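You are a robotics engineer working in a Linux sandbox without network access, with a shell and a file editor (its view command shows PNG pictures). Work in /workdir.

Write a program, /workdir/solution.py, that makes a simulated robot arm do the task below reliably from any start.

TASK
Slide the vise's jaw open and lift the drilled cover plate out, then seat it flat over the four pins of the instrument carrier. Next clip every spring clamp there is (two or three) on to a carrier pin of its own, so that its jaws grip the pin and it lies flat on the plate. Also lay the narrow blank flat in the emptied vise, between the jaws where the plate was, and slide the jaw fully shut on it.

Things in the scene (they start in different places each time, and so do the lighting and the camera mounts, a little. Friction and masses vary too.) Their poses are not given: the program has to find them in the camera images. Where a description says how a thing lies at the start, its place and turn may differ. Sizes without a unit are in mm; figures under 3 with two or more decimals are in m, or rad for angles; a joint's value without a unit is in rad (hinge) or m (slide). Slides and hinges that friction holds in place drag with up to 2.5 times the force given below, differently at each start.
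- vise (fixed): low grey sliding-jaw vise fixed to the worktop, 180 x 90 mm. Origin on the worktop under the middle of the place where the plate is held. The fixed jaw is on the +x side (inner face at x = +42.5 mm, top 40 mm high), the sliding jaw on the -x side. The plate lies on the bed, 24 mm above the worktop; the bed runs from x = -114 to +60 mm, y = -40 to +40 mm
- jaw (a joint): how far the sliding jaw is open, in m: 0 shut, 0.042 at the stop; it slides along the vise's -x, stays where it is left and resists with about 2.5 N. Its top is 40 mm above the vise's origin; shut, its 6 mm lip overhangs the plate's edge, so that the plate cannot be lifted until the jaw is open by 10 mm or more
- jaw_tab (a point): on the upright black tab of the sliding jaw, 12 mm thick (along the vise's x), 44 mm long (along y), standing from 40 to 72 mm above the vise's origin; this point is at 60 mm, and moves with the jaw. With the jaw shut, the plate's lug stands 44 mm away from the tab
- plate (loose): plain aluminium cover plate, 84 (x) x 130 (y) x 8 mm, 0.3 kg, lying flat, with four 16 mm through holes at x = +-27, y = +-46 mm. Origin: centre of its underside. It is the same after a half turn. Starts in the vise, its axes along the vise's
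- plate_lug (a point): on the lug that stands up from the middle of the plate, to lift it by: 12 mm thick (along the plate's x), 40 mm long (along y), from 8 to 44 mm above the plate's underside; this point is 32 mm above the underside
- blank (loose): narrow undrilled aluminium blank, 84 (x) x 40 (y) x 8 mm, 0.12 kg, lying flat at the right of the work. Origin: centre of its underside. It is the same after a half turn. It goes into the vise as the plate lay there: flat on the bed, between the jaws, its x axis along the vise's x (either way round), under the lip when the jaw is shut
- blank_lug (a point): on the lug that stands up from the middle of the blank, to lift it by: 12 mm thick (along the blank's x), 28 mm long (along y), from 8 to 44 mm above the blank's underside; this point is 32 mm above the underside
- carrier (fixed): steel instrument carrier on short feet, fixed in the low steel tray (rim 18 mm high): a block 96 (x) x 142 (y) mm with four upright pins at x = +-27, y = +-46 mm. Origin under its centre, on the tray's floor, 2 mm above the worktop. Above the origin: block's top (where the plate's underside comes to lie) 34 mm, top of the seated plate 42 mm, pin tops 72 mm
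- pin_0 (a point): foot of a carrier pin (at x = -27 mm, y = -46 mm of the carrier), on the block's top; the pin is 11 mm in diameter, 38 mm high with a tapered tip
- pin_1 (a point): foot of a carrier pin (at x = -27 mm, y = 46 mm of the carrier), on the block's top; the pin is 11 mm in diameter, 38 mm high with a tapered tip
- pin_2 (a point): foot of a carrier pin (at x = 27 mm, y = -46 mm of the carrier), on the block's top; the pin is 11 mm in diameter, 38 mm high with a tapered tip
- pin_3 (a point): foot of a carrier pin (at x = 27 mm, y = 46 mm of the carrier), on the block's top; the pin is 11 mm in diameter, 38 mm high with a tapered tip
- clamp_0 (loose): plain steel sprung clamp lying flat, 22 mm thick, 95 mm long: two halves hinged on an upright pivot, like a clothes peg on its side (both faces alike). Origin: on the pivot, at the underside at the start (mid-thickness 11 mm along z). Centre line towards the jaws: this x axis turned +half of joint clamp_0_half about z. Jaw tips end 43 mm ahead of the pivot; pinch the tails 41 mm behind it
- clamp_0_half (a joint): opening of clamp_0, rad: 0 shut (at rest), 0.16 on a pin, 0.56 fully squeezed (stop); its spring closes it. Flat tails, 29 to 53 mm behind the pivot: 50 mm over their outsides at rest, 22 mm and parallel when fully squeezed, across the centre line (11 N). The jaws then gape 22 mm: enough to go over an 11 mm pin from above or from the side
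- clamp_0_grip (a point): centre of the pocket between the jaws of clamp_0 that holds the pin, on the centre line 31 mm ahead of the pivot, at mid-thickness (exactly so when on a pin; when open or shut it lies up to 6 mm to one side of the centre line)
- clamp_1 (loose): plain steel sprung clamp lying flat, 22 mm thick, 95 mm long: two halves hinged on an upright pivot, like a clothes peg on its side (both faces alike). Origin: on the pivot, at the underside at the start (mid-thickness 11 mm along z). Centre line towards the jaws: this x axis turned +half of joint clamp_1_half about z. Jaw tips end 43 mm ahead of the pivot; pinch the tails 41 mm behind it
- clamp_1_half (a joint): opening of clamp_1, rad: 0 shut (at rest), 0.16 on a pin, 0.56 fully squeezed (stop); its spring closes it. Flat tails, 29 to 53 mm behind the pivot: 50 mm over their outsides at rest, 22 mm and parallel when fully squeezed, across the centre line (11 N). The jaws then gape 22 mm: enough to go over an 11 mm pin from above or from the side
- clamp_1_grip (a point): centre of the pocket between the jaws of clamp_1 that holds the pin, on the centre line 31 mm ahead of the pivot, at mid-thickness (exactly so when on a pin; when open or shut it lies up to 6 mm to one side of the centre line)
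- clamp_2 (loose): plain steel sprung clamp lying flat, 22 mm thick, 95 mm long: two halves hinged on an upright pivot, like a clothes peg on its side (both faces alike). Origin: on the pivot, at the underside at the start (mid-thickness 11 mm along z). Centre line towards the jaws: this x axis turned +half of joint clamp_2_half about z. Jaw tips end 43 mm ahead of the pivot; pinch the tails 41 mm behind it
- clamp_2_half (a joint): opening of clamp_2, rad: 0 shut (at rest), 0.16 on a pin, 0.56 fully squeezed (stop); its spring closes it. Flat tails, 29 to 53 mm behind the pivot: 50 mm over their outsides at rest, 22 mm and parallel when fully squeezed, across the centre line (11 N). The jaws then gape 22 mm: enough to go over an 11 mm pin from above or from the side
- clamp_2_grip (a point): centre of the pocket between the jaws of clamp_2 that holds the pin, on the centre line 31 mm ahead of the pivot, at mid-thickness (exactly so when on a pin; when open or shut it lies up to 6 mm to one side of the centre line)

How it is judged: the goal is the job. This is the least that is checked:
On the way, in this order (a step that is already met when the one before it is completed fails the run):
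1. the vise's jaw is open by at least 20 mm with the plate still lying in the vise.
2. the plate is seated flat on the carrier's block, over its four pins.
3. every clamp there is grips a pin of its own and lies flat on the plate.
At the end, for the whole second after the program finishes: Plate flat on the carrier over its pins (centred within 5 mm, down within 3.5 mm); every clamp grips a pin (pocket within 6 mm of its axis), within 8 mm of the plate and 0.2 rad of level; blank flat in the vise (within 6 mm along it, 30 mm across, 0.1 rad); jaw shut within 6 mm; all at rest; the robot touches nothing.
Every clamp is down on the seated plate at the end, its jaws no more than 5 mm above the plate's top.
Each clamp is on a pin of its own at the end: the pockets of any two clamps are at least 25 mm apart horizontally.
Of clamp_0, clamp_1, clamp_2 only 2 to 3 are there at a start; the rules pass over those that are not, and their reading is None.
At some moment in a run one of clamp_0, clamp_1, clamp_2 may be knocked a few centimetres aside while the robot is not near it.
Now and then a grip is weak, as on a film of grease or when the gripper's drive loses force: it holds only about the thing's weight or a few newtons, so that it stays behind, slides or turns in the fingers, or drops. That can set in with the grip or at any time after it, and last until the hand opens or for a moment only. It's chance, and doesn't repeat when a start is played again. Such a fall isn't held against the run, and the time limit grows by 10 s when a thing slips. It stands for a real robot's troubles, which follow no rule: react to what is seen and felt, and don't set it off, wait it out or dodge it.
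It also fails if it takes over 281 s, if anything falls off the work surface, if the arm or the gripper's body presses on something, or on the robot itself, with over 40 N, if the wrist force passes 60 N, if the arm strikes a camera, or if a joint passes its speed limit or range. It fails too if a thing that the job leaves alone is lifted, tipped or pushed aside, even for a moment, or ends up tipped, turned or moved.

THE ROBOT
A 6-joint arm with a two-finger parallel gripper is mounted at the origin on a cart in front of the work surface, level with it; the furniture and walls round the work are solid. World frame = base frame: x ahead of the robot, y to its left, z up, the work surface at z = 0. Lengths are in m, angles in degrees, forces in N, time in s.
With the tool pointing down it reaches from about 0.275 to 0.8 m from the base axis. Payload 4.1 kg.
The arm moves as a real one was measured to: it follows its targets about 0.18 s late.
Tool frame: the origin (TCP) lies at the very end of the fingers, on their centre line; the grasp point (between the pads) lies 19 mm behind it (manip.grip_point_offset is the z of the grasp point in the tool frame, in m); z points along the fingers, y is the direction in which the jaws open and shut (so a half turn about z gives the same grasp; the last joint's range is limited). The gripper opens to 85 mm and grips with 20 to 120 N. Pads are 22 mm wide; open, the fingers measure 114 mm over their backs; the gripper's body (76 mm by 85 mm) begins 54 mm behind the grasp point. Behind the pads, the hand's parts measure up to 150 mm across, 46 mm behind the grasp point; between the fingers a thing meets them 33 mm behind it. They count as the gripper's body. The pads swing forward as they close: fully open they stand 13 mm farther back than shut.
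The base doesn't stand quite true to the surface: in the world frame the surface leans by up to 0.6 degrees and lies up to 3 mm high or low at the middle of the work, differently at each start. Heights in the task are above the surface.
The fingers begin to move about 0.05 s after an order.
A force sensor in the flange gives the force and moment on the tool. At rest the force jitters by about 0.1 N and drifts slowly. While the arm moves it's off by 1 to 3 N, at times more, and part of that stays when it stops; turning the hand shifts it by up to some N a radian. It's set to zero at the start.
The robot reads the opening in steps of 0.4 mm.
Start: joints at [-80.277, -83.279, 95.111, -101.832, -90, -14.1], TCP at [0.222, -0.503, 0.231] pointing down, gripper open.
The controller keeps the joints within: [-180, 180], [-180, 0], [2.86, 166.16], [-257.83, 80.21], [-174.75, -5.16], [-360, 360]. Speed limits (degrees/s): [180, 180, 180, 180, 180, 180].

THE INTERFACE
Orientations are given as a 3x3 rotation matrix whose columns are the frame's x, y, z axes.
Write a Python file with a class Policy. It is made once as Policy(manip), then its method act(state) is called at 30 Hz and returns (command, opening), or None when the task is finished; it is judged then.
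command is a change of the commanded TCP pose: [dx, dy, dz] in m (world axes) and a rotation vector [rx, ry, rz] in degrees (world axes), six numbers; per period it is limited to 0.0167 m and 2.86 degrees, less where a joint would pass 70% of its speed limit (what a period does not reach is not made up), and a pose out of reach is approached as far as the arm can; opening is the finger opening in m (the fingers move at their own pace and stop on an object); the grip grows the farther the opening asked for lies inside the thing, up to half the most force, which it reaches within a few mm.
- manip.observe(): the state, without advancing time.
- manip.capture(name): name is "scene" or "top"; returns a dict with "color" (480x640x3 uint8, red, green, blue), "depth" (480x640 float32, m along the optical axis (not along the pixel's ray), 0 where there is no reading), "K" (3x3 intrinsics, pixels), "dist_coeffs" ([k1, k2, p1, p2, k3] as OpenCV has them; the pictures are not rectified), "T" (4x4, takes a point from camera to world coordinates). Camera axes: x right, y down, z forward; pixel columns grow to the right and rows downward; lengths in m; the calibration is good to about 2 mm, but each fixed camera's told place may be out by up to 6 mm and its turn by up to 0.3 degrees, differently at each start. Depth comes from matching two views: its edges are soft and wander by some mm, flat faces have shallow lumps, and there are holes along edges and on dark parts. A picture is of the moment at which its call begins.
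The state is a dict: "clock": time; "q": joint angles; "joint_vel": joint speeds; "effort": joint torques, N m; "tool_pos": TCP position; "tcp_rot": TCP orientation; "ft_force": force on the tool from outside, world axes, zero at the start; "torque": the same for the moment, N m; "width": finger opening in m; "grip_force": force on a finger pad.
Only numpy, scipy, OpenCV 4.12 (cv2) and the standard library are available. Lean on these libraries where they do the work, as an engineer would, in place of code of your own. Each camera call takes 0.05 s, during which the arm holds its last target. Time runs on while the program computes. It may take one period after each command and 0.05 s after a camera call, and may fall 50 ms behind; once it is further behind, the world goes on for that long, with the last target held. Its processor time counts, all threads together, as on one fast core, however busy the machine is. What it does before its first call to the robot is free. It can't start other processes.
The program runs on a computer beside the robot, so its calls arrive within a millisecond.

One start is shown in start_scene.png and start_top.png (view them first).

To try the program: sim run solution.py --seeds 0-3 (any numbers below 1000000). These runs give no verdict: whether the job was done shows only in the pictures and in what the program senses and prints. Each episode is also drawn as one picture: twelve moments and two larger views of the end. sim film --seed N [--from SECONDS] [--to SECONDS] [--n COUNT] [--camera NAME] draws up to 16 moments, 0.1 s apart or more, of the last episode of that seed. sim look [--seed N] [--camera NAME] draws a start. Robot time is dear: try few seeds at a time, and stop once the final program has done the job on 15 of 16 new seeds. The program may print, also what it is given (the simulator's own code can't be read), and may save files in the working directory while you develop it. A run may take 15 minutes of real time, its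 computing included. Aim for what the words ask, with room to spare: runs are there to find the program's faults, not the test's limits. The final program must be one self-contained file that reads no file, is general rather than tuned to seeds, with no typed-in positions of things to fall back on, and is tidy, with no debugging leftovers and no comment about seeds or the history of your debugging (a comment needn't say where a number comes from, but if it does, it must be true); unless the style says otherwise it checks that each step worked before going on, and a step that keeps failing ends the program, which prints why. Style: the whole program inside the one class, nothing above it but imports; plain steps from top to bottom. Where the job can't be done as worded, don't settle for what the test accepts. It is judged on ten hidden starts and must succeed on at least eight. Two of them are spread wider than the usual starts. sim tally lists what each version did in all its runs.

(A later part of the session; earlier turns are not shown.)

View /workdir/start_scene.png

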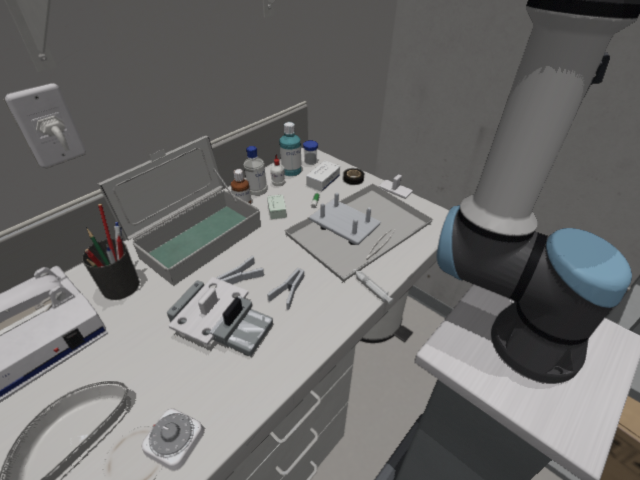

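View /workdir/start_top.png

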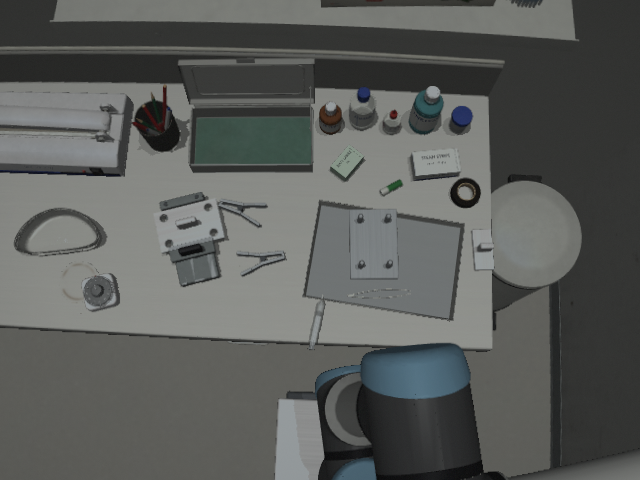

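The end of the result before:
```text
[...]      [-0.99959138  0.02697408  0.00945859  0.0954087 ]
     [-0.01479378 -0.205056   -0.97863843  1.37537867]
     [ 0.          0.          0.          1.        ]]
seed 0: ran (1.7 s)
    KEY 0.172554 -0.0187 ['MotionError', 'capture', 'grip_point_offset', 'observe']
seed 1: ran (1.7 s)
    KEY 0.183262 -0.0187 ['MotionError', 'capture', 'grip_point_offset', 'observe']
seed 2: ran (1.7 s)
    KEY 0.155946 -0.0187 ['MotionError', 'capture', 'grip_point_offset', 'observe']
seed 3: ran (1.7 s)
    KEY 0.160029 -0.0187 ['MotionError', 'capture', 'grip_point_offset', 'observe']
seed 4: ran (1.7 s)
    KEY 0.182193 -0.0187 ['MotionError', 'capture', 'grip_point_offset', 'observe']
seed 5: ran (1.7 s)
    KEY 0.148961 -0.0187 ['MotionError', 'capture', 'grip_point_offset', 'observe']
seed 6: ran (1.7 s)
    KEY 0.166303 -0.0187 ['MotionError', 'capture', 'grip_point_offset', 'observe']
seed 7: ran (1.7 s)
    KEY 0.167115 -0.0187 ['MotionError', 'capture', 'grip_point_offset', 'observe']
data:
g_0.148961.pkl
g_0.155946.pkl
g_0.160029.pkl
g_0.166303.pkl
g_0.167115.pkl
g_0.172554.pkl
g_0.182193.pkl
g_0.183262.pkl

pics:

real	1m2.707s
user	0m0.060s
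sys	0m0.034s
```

```bash
cd /workdir; i=0; for k in $(grep KEY grab.log | awk '{print $2}'); do mv data/g_$k.pkl data/s$i.pkl; i=$((i+1)); done; tail -5 grab.log; ls pics
cat > viz.py <<'E'
import numpy as np, cv2, pickle
def load(i): return pickle.load(open(f'data/s{i}.pkl','rb'))
def cloud(c,depth=None):
    u,v=np.meshgrid(np.arange(640.),np.arange(480.))
    n=cv2.undistortPointsIter(np.stack([u,v],-1).reshape(-1,1,2),c['K'],np.array(c['dist_coeffs']),None,None,(3,30,1e-9)).reshape(480,640,2)
    d=c['depth'] if depth is None else depth
    P=np.dstack([n*d[...,None],d])@c['T'][:3,:3].T+c['T'][:3,3]
    P[d==0]=np.nan
    return P
def hcol(z,lo=-.01,hi=.08):
    im=cv2.applyColorMap((np.clip((np.nan_to_num(z)-lo)/(hi-lo),0,1)*255).astype('u1'),cv2.COLORMAP_TURBO); im[np.isnan(z)]=0; return im
E
python3 - <<'E'
from viz import *
ims=[cv2.resize(load(i)['top'][0]['color'][100:380,100:560,::-1],None,fx=1.7,fy=1.7,interpolation=cv2.INTER_CUBIC) for i in range(8)]
cv2.imwrite('a.png',np.vstack([np.hstack(ims[i:i+2]) for i in range(0,8,2)]))
d=load(0)
out=[]
for n,sl in(('top',np.s_[160:340,130:520]),('scene',np.s_[170:360,100:490])):
    c=d[n][0];P=cloud(c)
    cv2.imwrite(n+'.png',np.vstack([cv2.resize(c['color'][sl][...,::-1],None,fx=4,fy=4,interpolation=cv2.INTER_CUBIC),cv2.resize(hcol(P[...,2][sl]),None,fx=4,fy=4,interpolation=0)]))
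    D=np.array([x['depth'] for x in d[n]]);ok=(D>0).all(0)
    print(np.median(D.std(0)[sl][ok[sl]]),np.array([x['color'] for x in d[n]]).std(0).mean())
E
```

View /workdir/a.png

View /workdir/top.png

View /workdir/scene.png

```text
     [  0.           0.           1.        ]] [0.0134413 0.        0.        0.        0.       ] [[-0.73791576 -0.41569591  0.531674   -0.0062511 ]
     [-0.67462716  0.47643777 -0.56381313  0.56566516]
     [-0.01893476 -0.77472832 -0.63201069  0.61733459]
     [ 0.          0.          0.          1.        ]]
8 run
0.0027066446 0.44450564928862607
0.0016638141 0.28046189817520645
```

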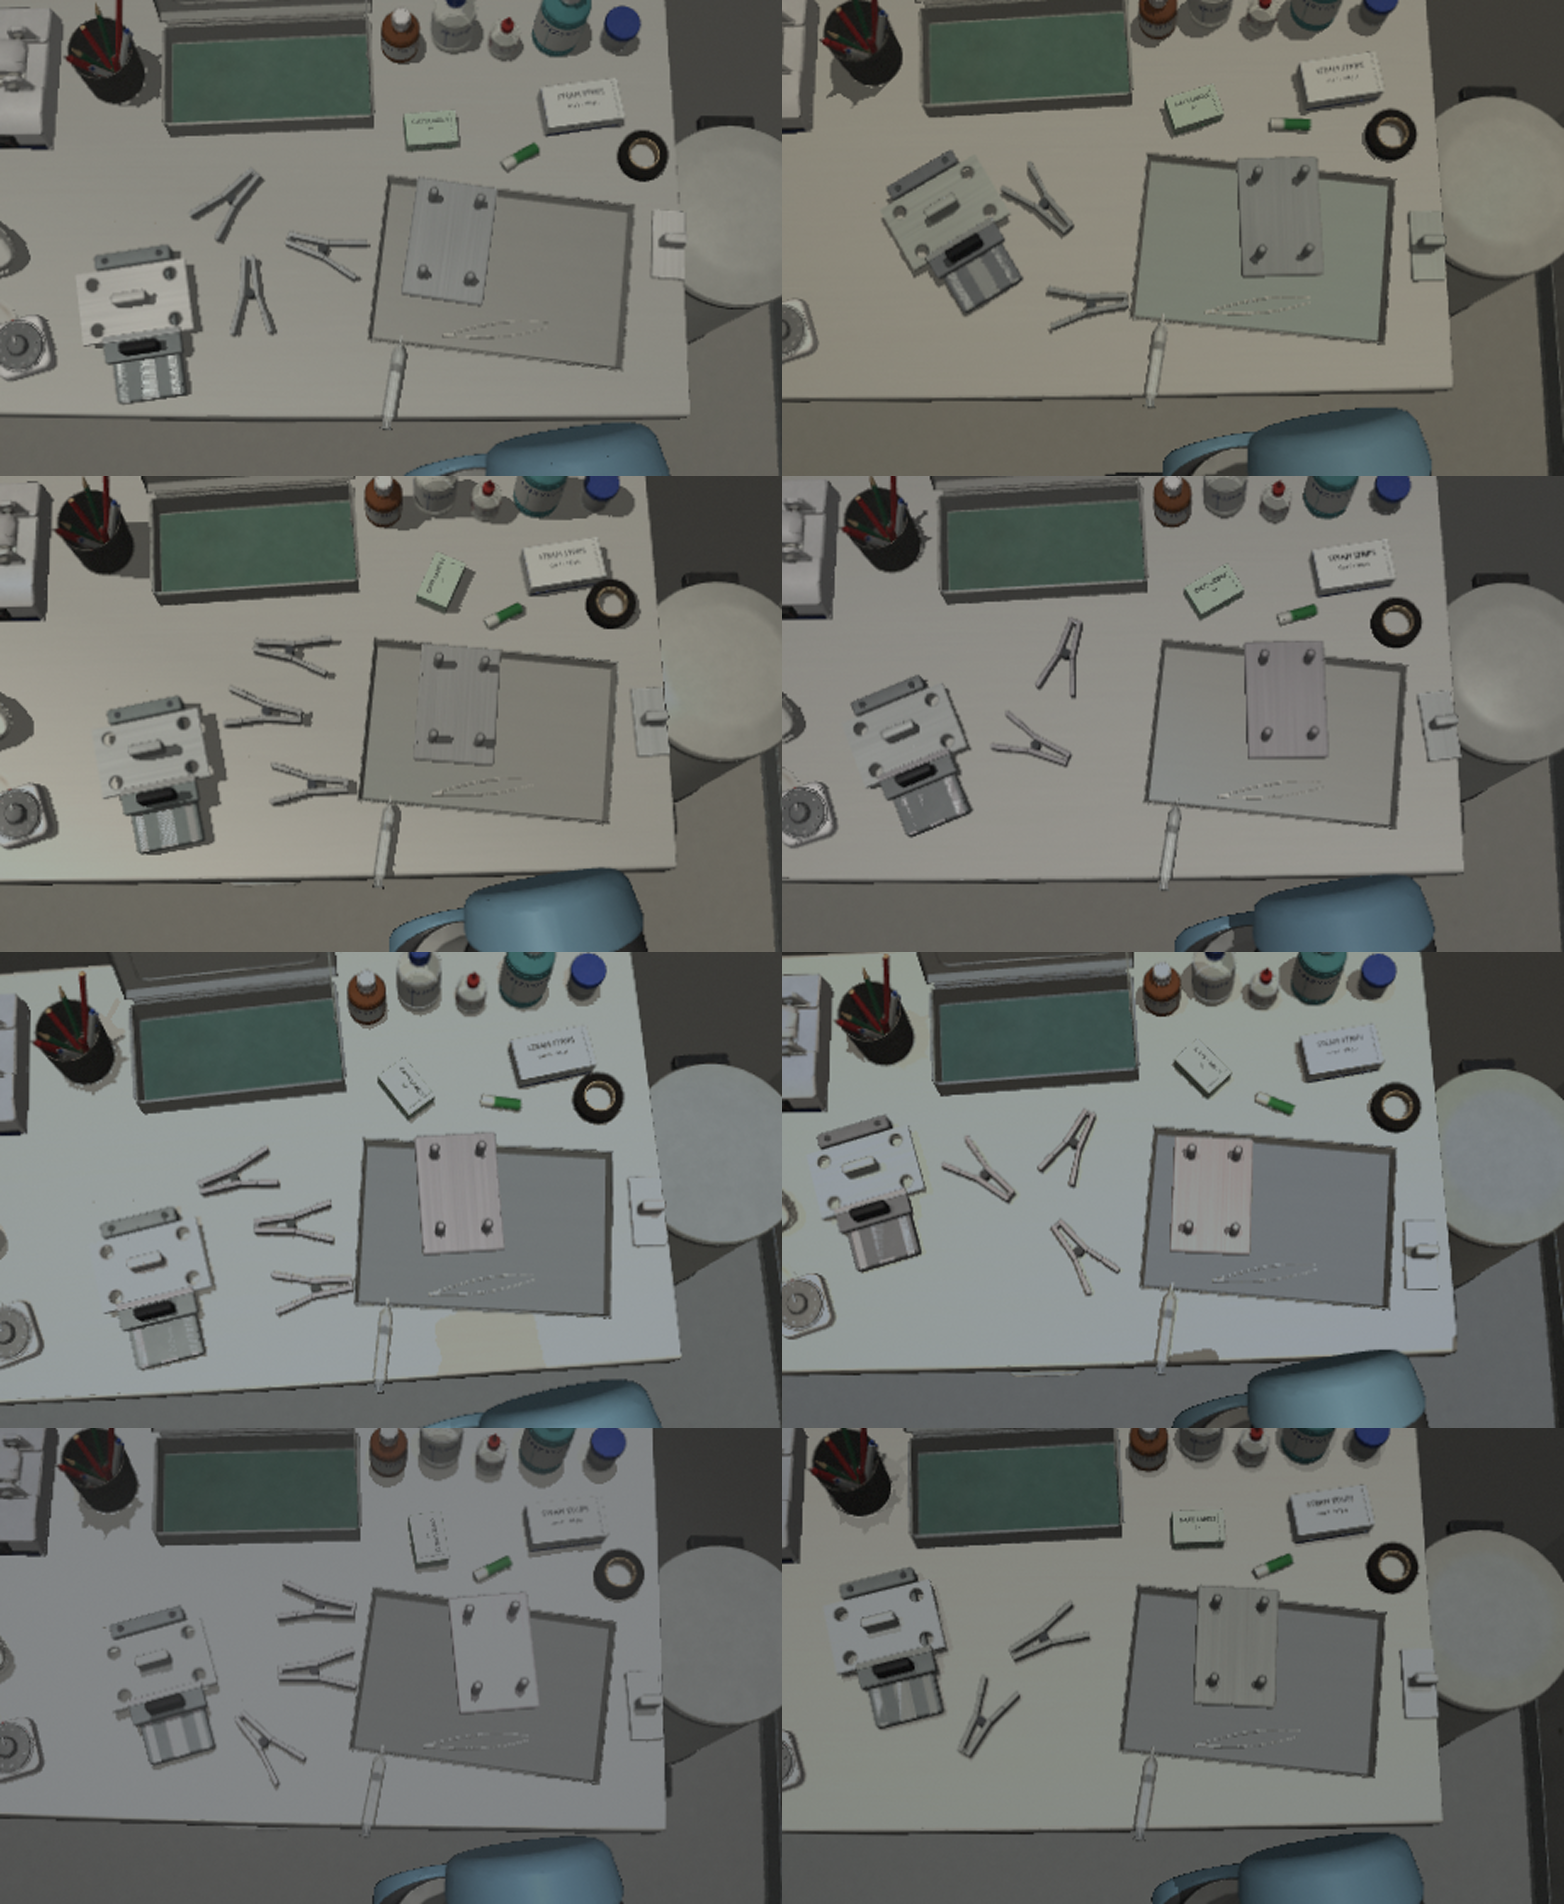

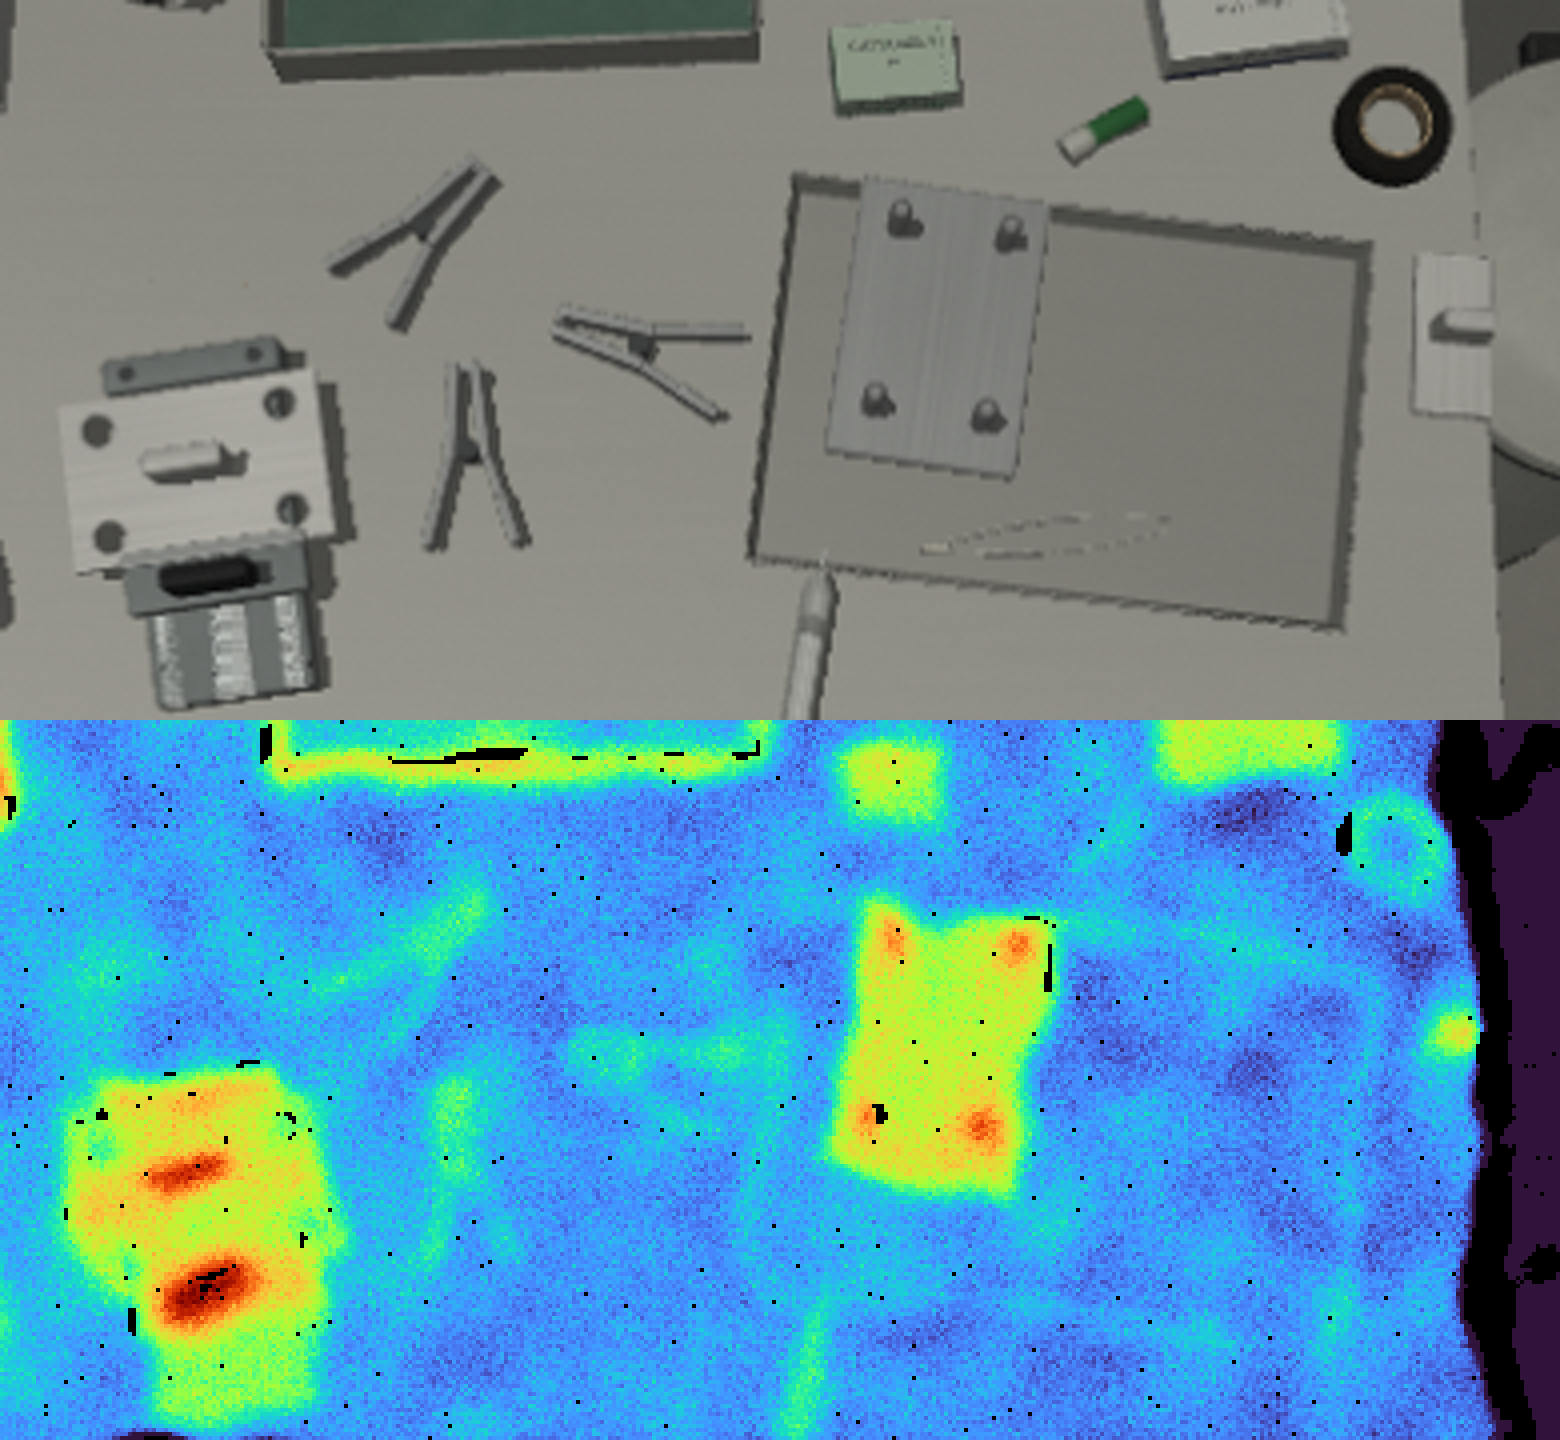

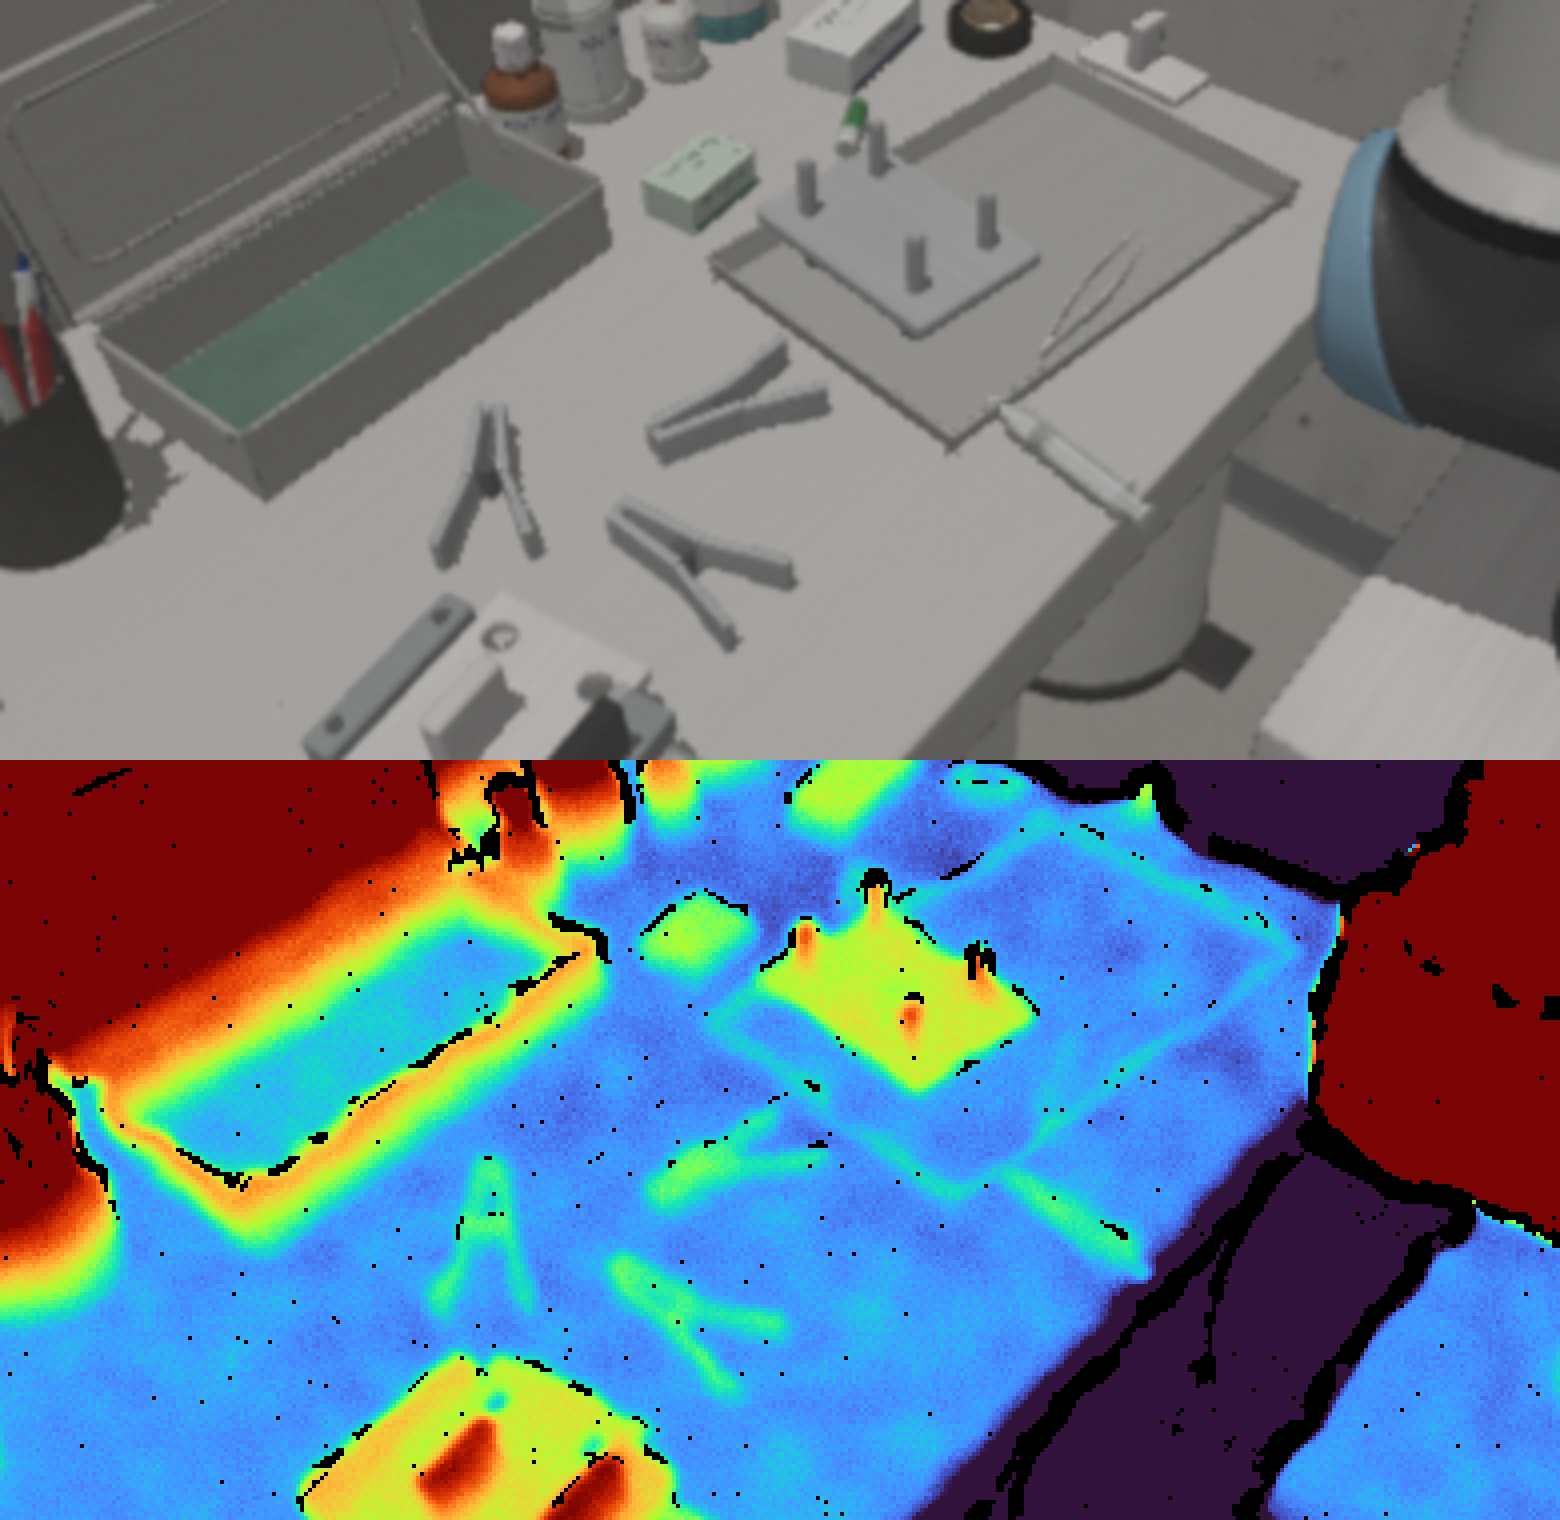

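```bash
cd /workdir; cat > exp1.py <<'E'
import numpy as np, pickle
from scipy.spatial.transform import Rotation as Ro
class Policy:
    def __init__(s, m):
        s.m=m; s.g=s.run(); s.log=[]
    def act(s, st):
        s.st=st; s.log.append((st,getattr(s,'p',None)))
        return next(s.g,None)
    def R(s,yaw,tilt=(0,0,0)): return Ro.from_rotvec(tilt,degrees=True).as_matrix()@Ro.from_euler('z',yaw,degrees=True).as_matrix()@np.diag([1,-1,-1.])
    def move(s,p,R,v=.25):
        p0,R0=s.p,s.r; d=np.array(p)-p0; w=Ro.from_matrix(R@R0.T).as_rotvec(degrees=True)
        n=int(30*max(np.linalg.norm(d)/v,np.linalg.norm(w)/50,.4))
        for f in np.diff((1-np.cos(np.linspace(0,np.pi,n+1)))/2):
            s.p=s.p+d*f
            yield np.r_[d*f,w*f],s.o
        s.r=R
        for i in range(18): yield np.zeros(6),s.o
        print(s.st['clock'],(s.st['tool_pos']-s.p)*1e3,Ro.from_matrix(s.st['tcp_rot']@R.T).as_rotvec(degrees=True),s.st['ft_force'],s.st['width'],s.st['grip_force'],s.st['q'])
    def run(s):
        np.set_printoptions(precision=2,suppress=True,linewidth=200)
        s.p=s.st['tool_pos'].copy(); s.r=s.st['tcp_rot']; s.o=0.
        out=[]
        def cap(): out.append({'st':s.st,**{c:s.m.capture(c) for c in('top','scene')}})
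        cap()
        for p,y,t,o in [((.42,-.15,.13),-60,(0,0,0),0),((.45,-.12,.13),-60,(40,-20,0),0.03),((.52,.15,.12),-45,(0,0,0),0.03),((.52,.15,.12),0,(0,-40,0),0.03),((.42,.35,.13),0,(0,0,0),0.03),((.42,.35,.13),-45,(0,0,0),0.0)]:
            s.o=o
            yield from s.move(p,s.R(y,t)); cap()
        pickle.dump((out,s.log),open('/workdir/data/exp1.pkl','wb'))
E
time sim run exp1.py --seeds 0; python3 - <<'E'
from viz import *
for i in range(8):
    d=load(i)
    for n in('top','scene'):
        P=cloud(d[n][0]).reshape(-1,3);P=P[(P[:,0]>.3)&(P[:,0]<.65)&(P[:,1]>-.22)&(P[:,1]<.55)&(abs(P[:,2])<.025)]
        A=np.c_[P[:,:2]-[.45,.15],np.ones(len(P))];k=np.ones(len(P),bool)
        for t in(.01,.006,.005,.005,.005):
            c=np.linalg.lstsq(A[k],P[k,2],rcond=None)[0];k=abs(A@c-P[:,2])<t
        print(i,n,np.round(c*1e3,1),end='   ')
    print()
out,log=pickle.load(open('data/exp1.pkl','rb'))
rows=[]
for n in('top','scene'):
    r=[]
    for o in out[1:]:
        c=o[n];Ti=np.linalg.inv(c['T'])
        uv=cv2.projectPoints(o['st']['tool_pos'][None],cv2.Rodrigues(Ti[:3,:3])[0],Ti[:3,3],c['K'],np.array(c['dist_coeffs']))[0].ravel()
        im=cv2.warpAffine(c['color'][...,::-1],np.array([[5,0,250-5*uv[0]],[0,5,330-5*uv[1]]]),(500,450),flags=cv2.INTER_CUBIC)
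        cv2.circle(im,(250,330),3,(0,0,255),-1);r.append(im)
    rows+= [np.hstack(r[:3]),np.hstack(r[3:])]
cv2.imwrite('a.png',np.vstack(rows))
E
ls pics
```

View /workdir/a.png

```text
seed 0: ran (12.17 s)
  peaks (forces smoothed over 0.04 s; joint_speed as a share of its limit): {'wrist_N': 1.71, 'joint_speed': 0.64}
  printed:
    2.3667 [-0.01 -0.03  0.01] [-0. -0. -0.] [-1.62  0.48 -0.87] 0.0 0.0 [ -37.14  -92.79  120.8  -118.01  -90.     22.86]
    3.9333 [-0.01 -0.01 -0.01] [-0.01  0.01 -0.  ] [-2.1  -1.21  3.64] 0.030184 0.0 [-55.43 -85.69 119.73 -98.49 -51.97  -4.36]
    5.7333 [-0.01 -0.04  0.  ] [ 0.01 -0.   -0.  ] [-2.61 -0.49  0.2 ] 0.030184 0.0 [   1.75  -79.18  107.68 -118.5   -89.99   46.75]
    7.6 [-0.   -0.01 -0.  ] [ 0.    0.01 -0.01] [-4.66 -2.87 -3.78] 0.030184 0.0 [   2.64  -83.53  138.27 -184.7   -91.7     2.03]
    9.1667 [ 0.04 -0.04 -0.  ] [ 0.   -0.01  0.  ] [-7.27 -3.34 -0.13] 0.030184 0.0 [  25.61  -79.12  105.96 -116.85  -90.     25.61]
    10.7667 [-0.   -0.    0.01] [-0.   -0.    0.01] [-2.6   0.27  0.12] 0.0 0.0 [  25.62  -79.12  105.95 -116.83  -90.     70.61]
seed 0 drawn, picture: /workdir/pics/film_9_0.png
1 run
0 top [-2.6  5.8  8.9]   0 scene [-6.5  5.7  7.5]   
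1 top [-10.1  -1.3  -1.6]   1 scene [-4.1 -1.1 -4. ]   
2 top [3.4 5.7 6.9]   2 scene [ 4.4  8.  -6.1]   
3 top [11.8 -3.7 -3.1]   3 scene [14.5 -3.8  1.8]   
4 top [ -6.9  -5.1 -10. ]   4 scene [-6.5 -7.8  4.4]   
5 top [2.5 6.7 1.4]   5 scene [0.3 3.1 2.7]   
6 top [-3.2 -4.8 10.7]   6 scene [-5.3 -4.2  6. ]   
7 top [8.  6.  3.2]   7 scene [3.4 5.6 2.6]   
film_9_0.png

real	0m50.473s
user	0m0.061s
sys	0m0.022s
```

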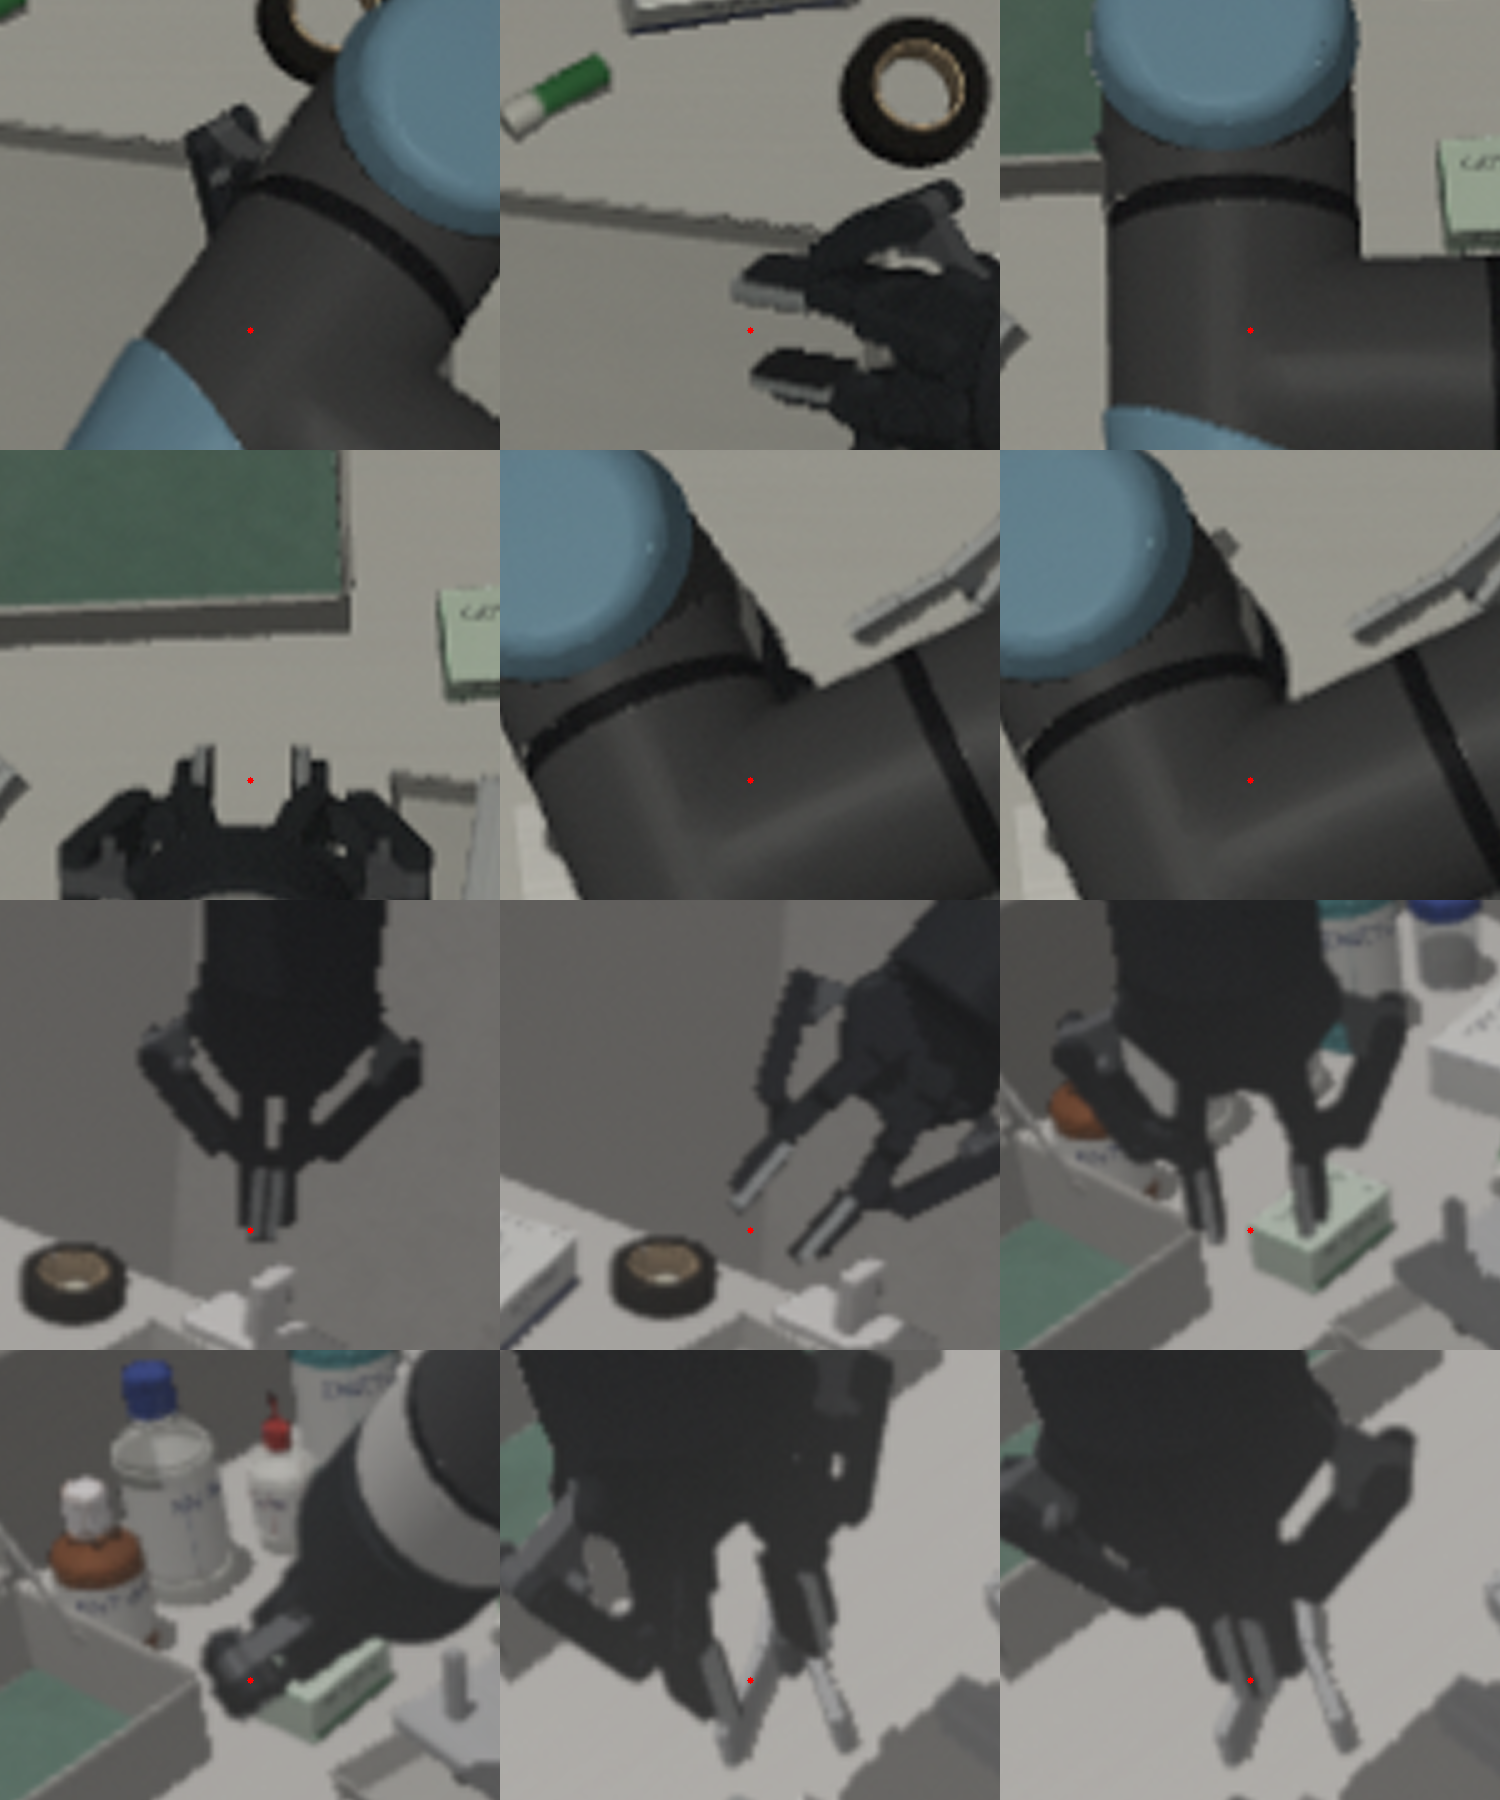

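```bash
cd /workdir; sim look --seed 4; sim look --seed 4 --camera foo; python3 - <<'E'
from viz import *
rows=[]
for i in (4,5):
    d=load(i)
    rows.append(cv2.resize(np.mean([c['color'] for c in d['scene']],0)[240:400,120:380,::-1]*1.4,None,fx=6,fy=6,interpolation=cv2.INTER_CUBIC))
cv2.imwrite('a.png',np.vstack(rows))
E
ls pics
```

View /workdir/a.png

View /workdir/pics/film_9_0.png

```text
picture: /workdir/pics/look_1.png
film_9_0.png
look_1.png
refused: cameras: scene, top
[ WARN:0@0.172] global loadsave.cpp:1063 imwrite_ Unsupported depth image for selected encoder is fallbacked to CV_8U.
```

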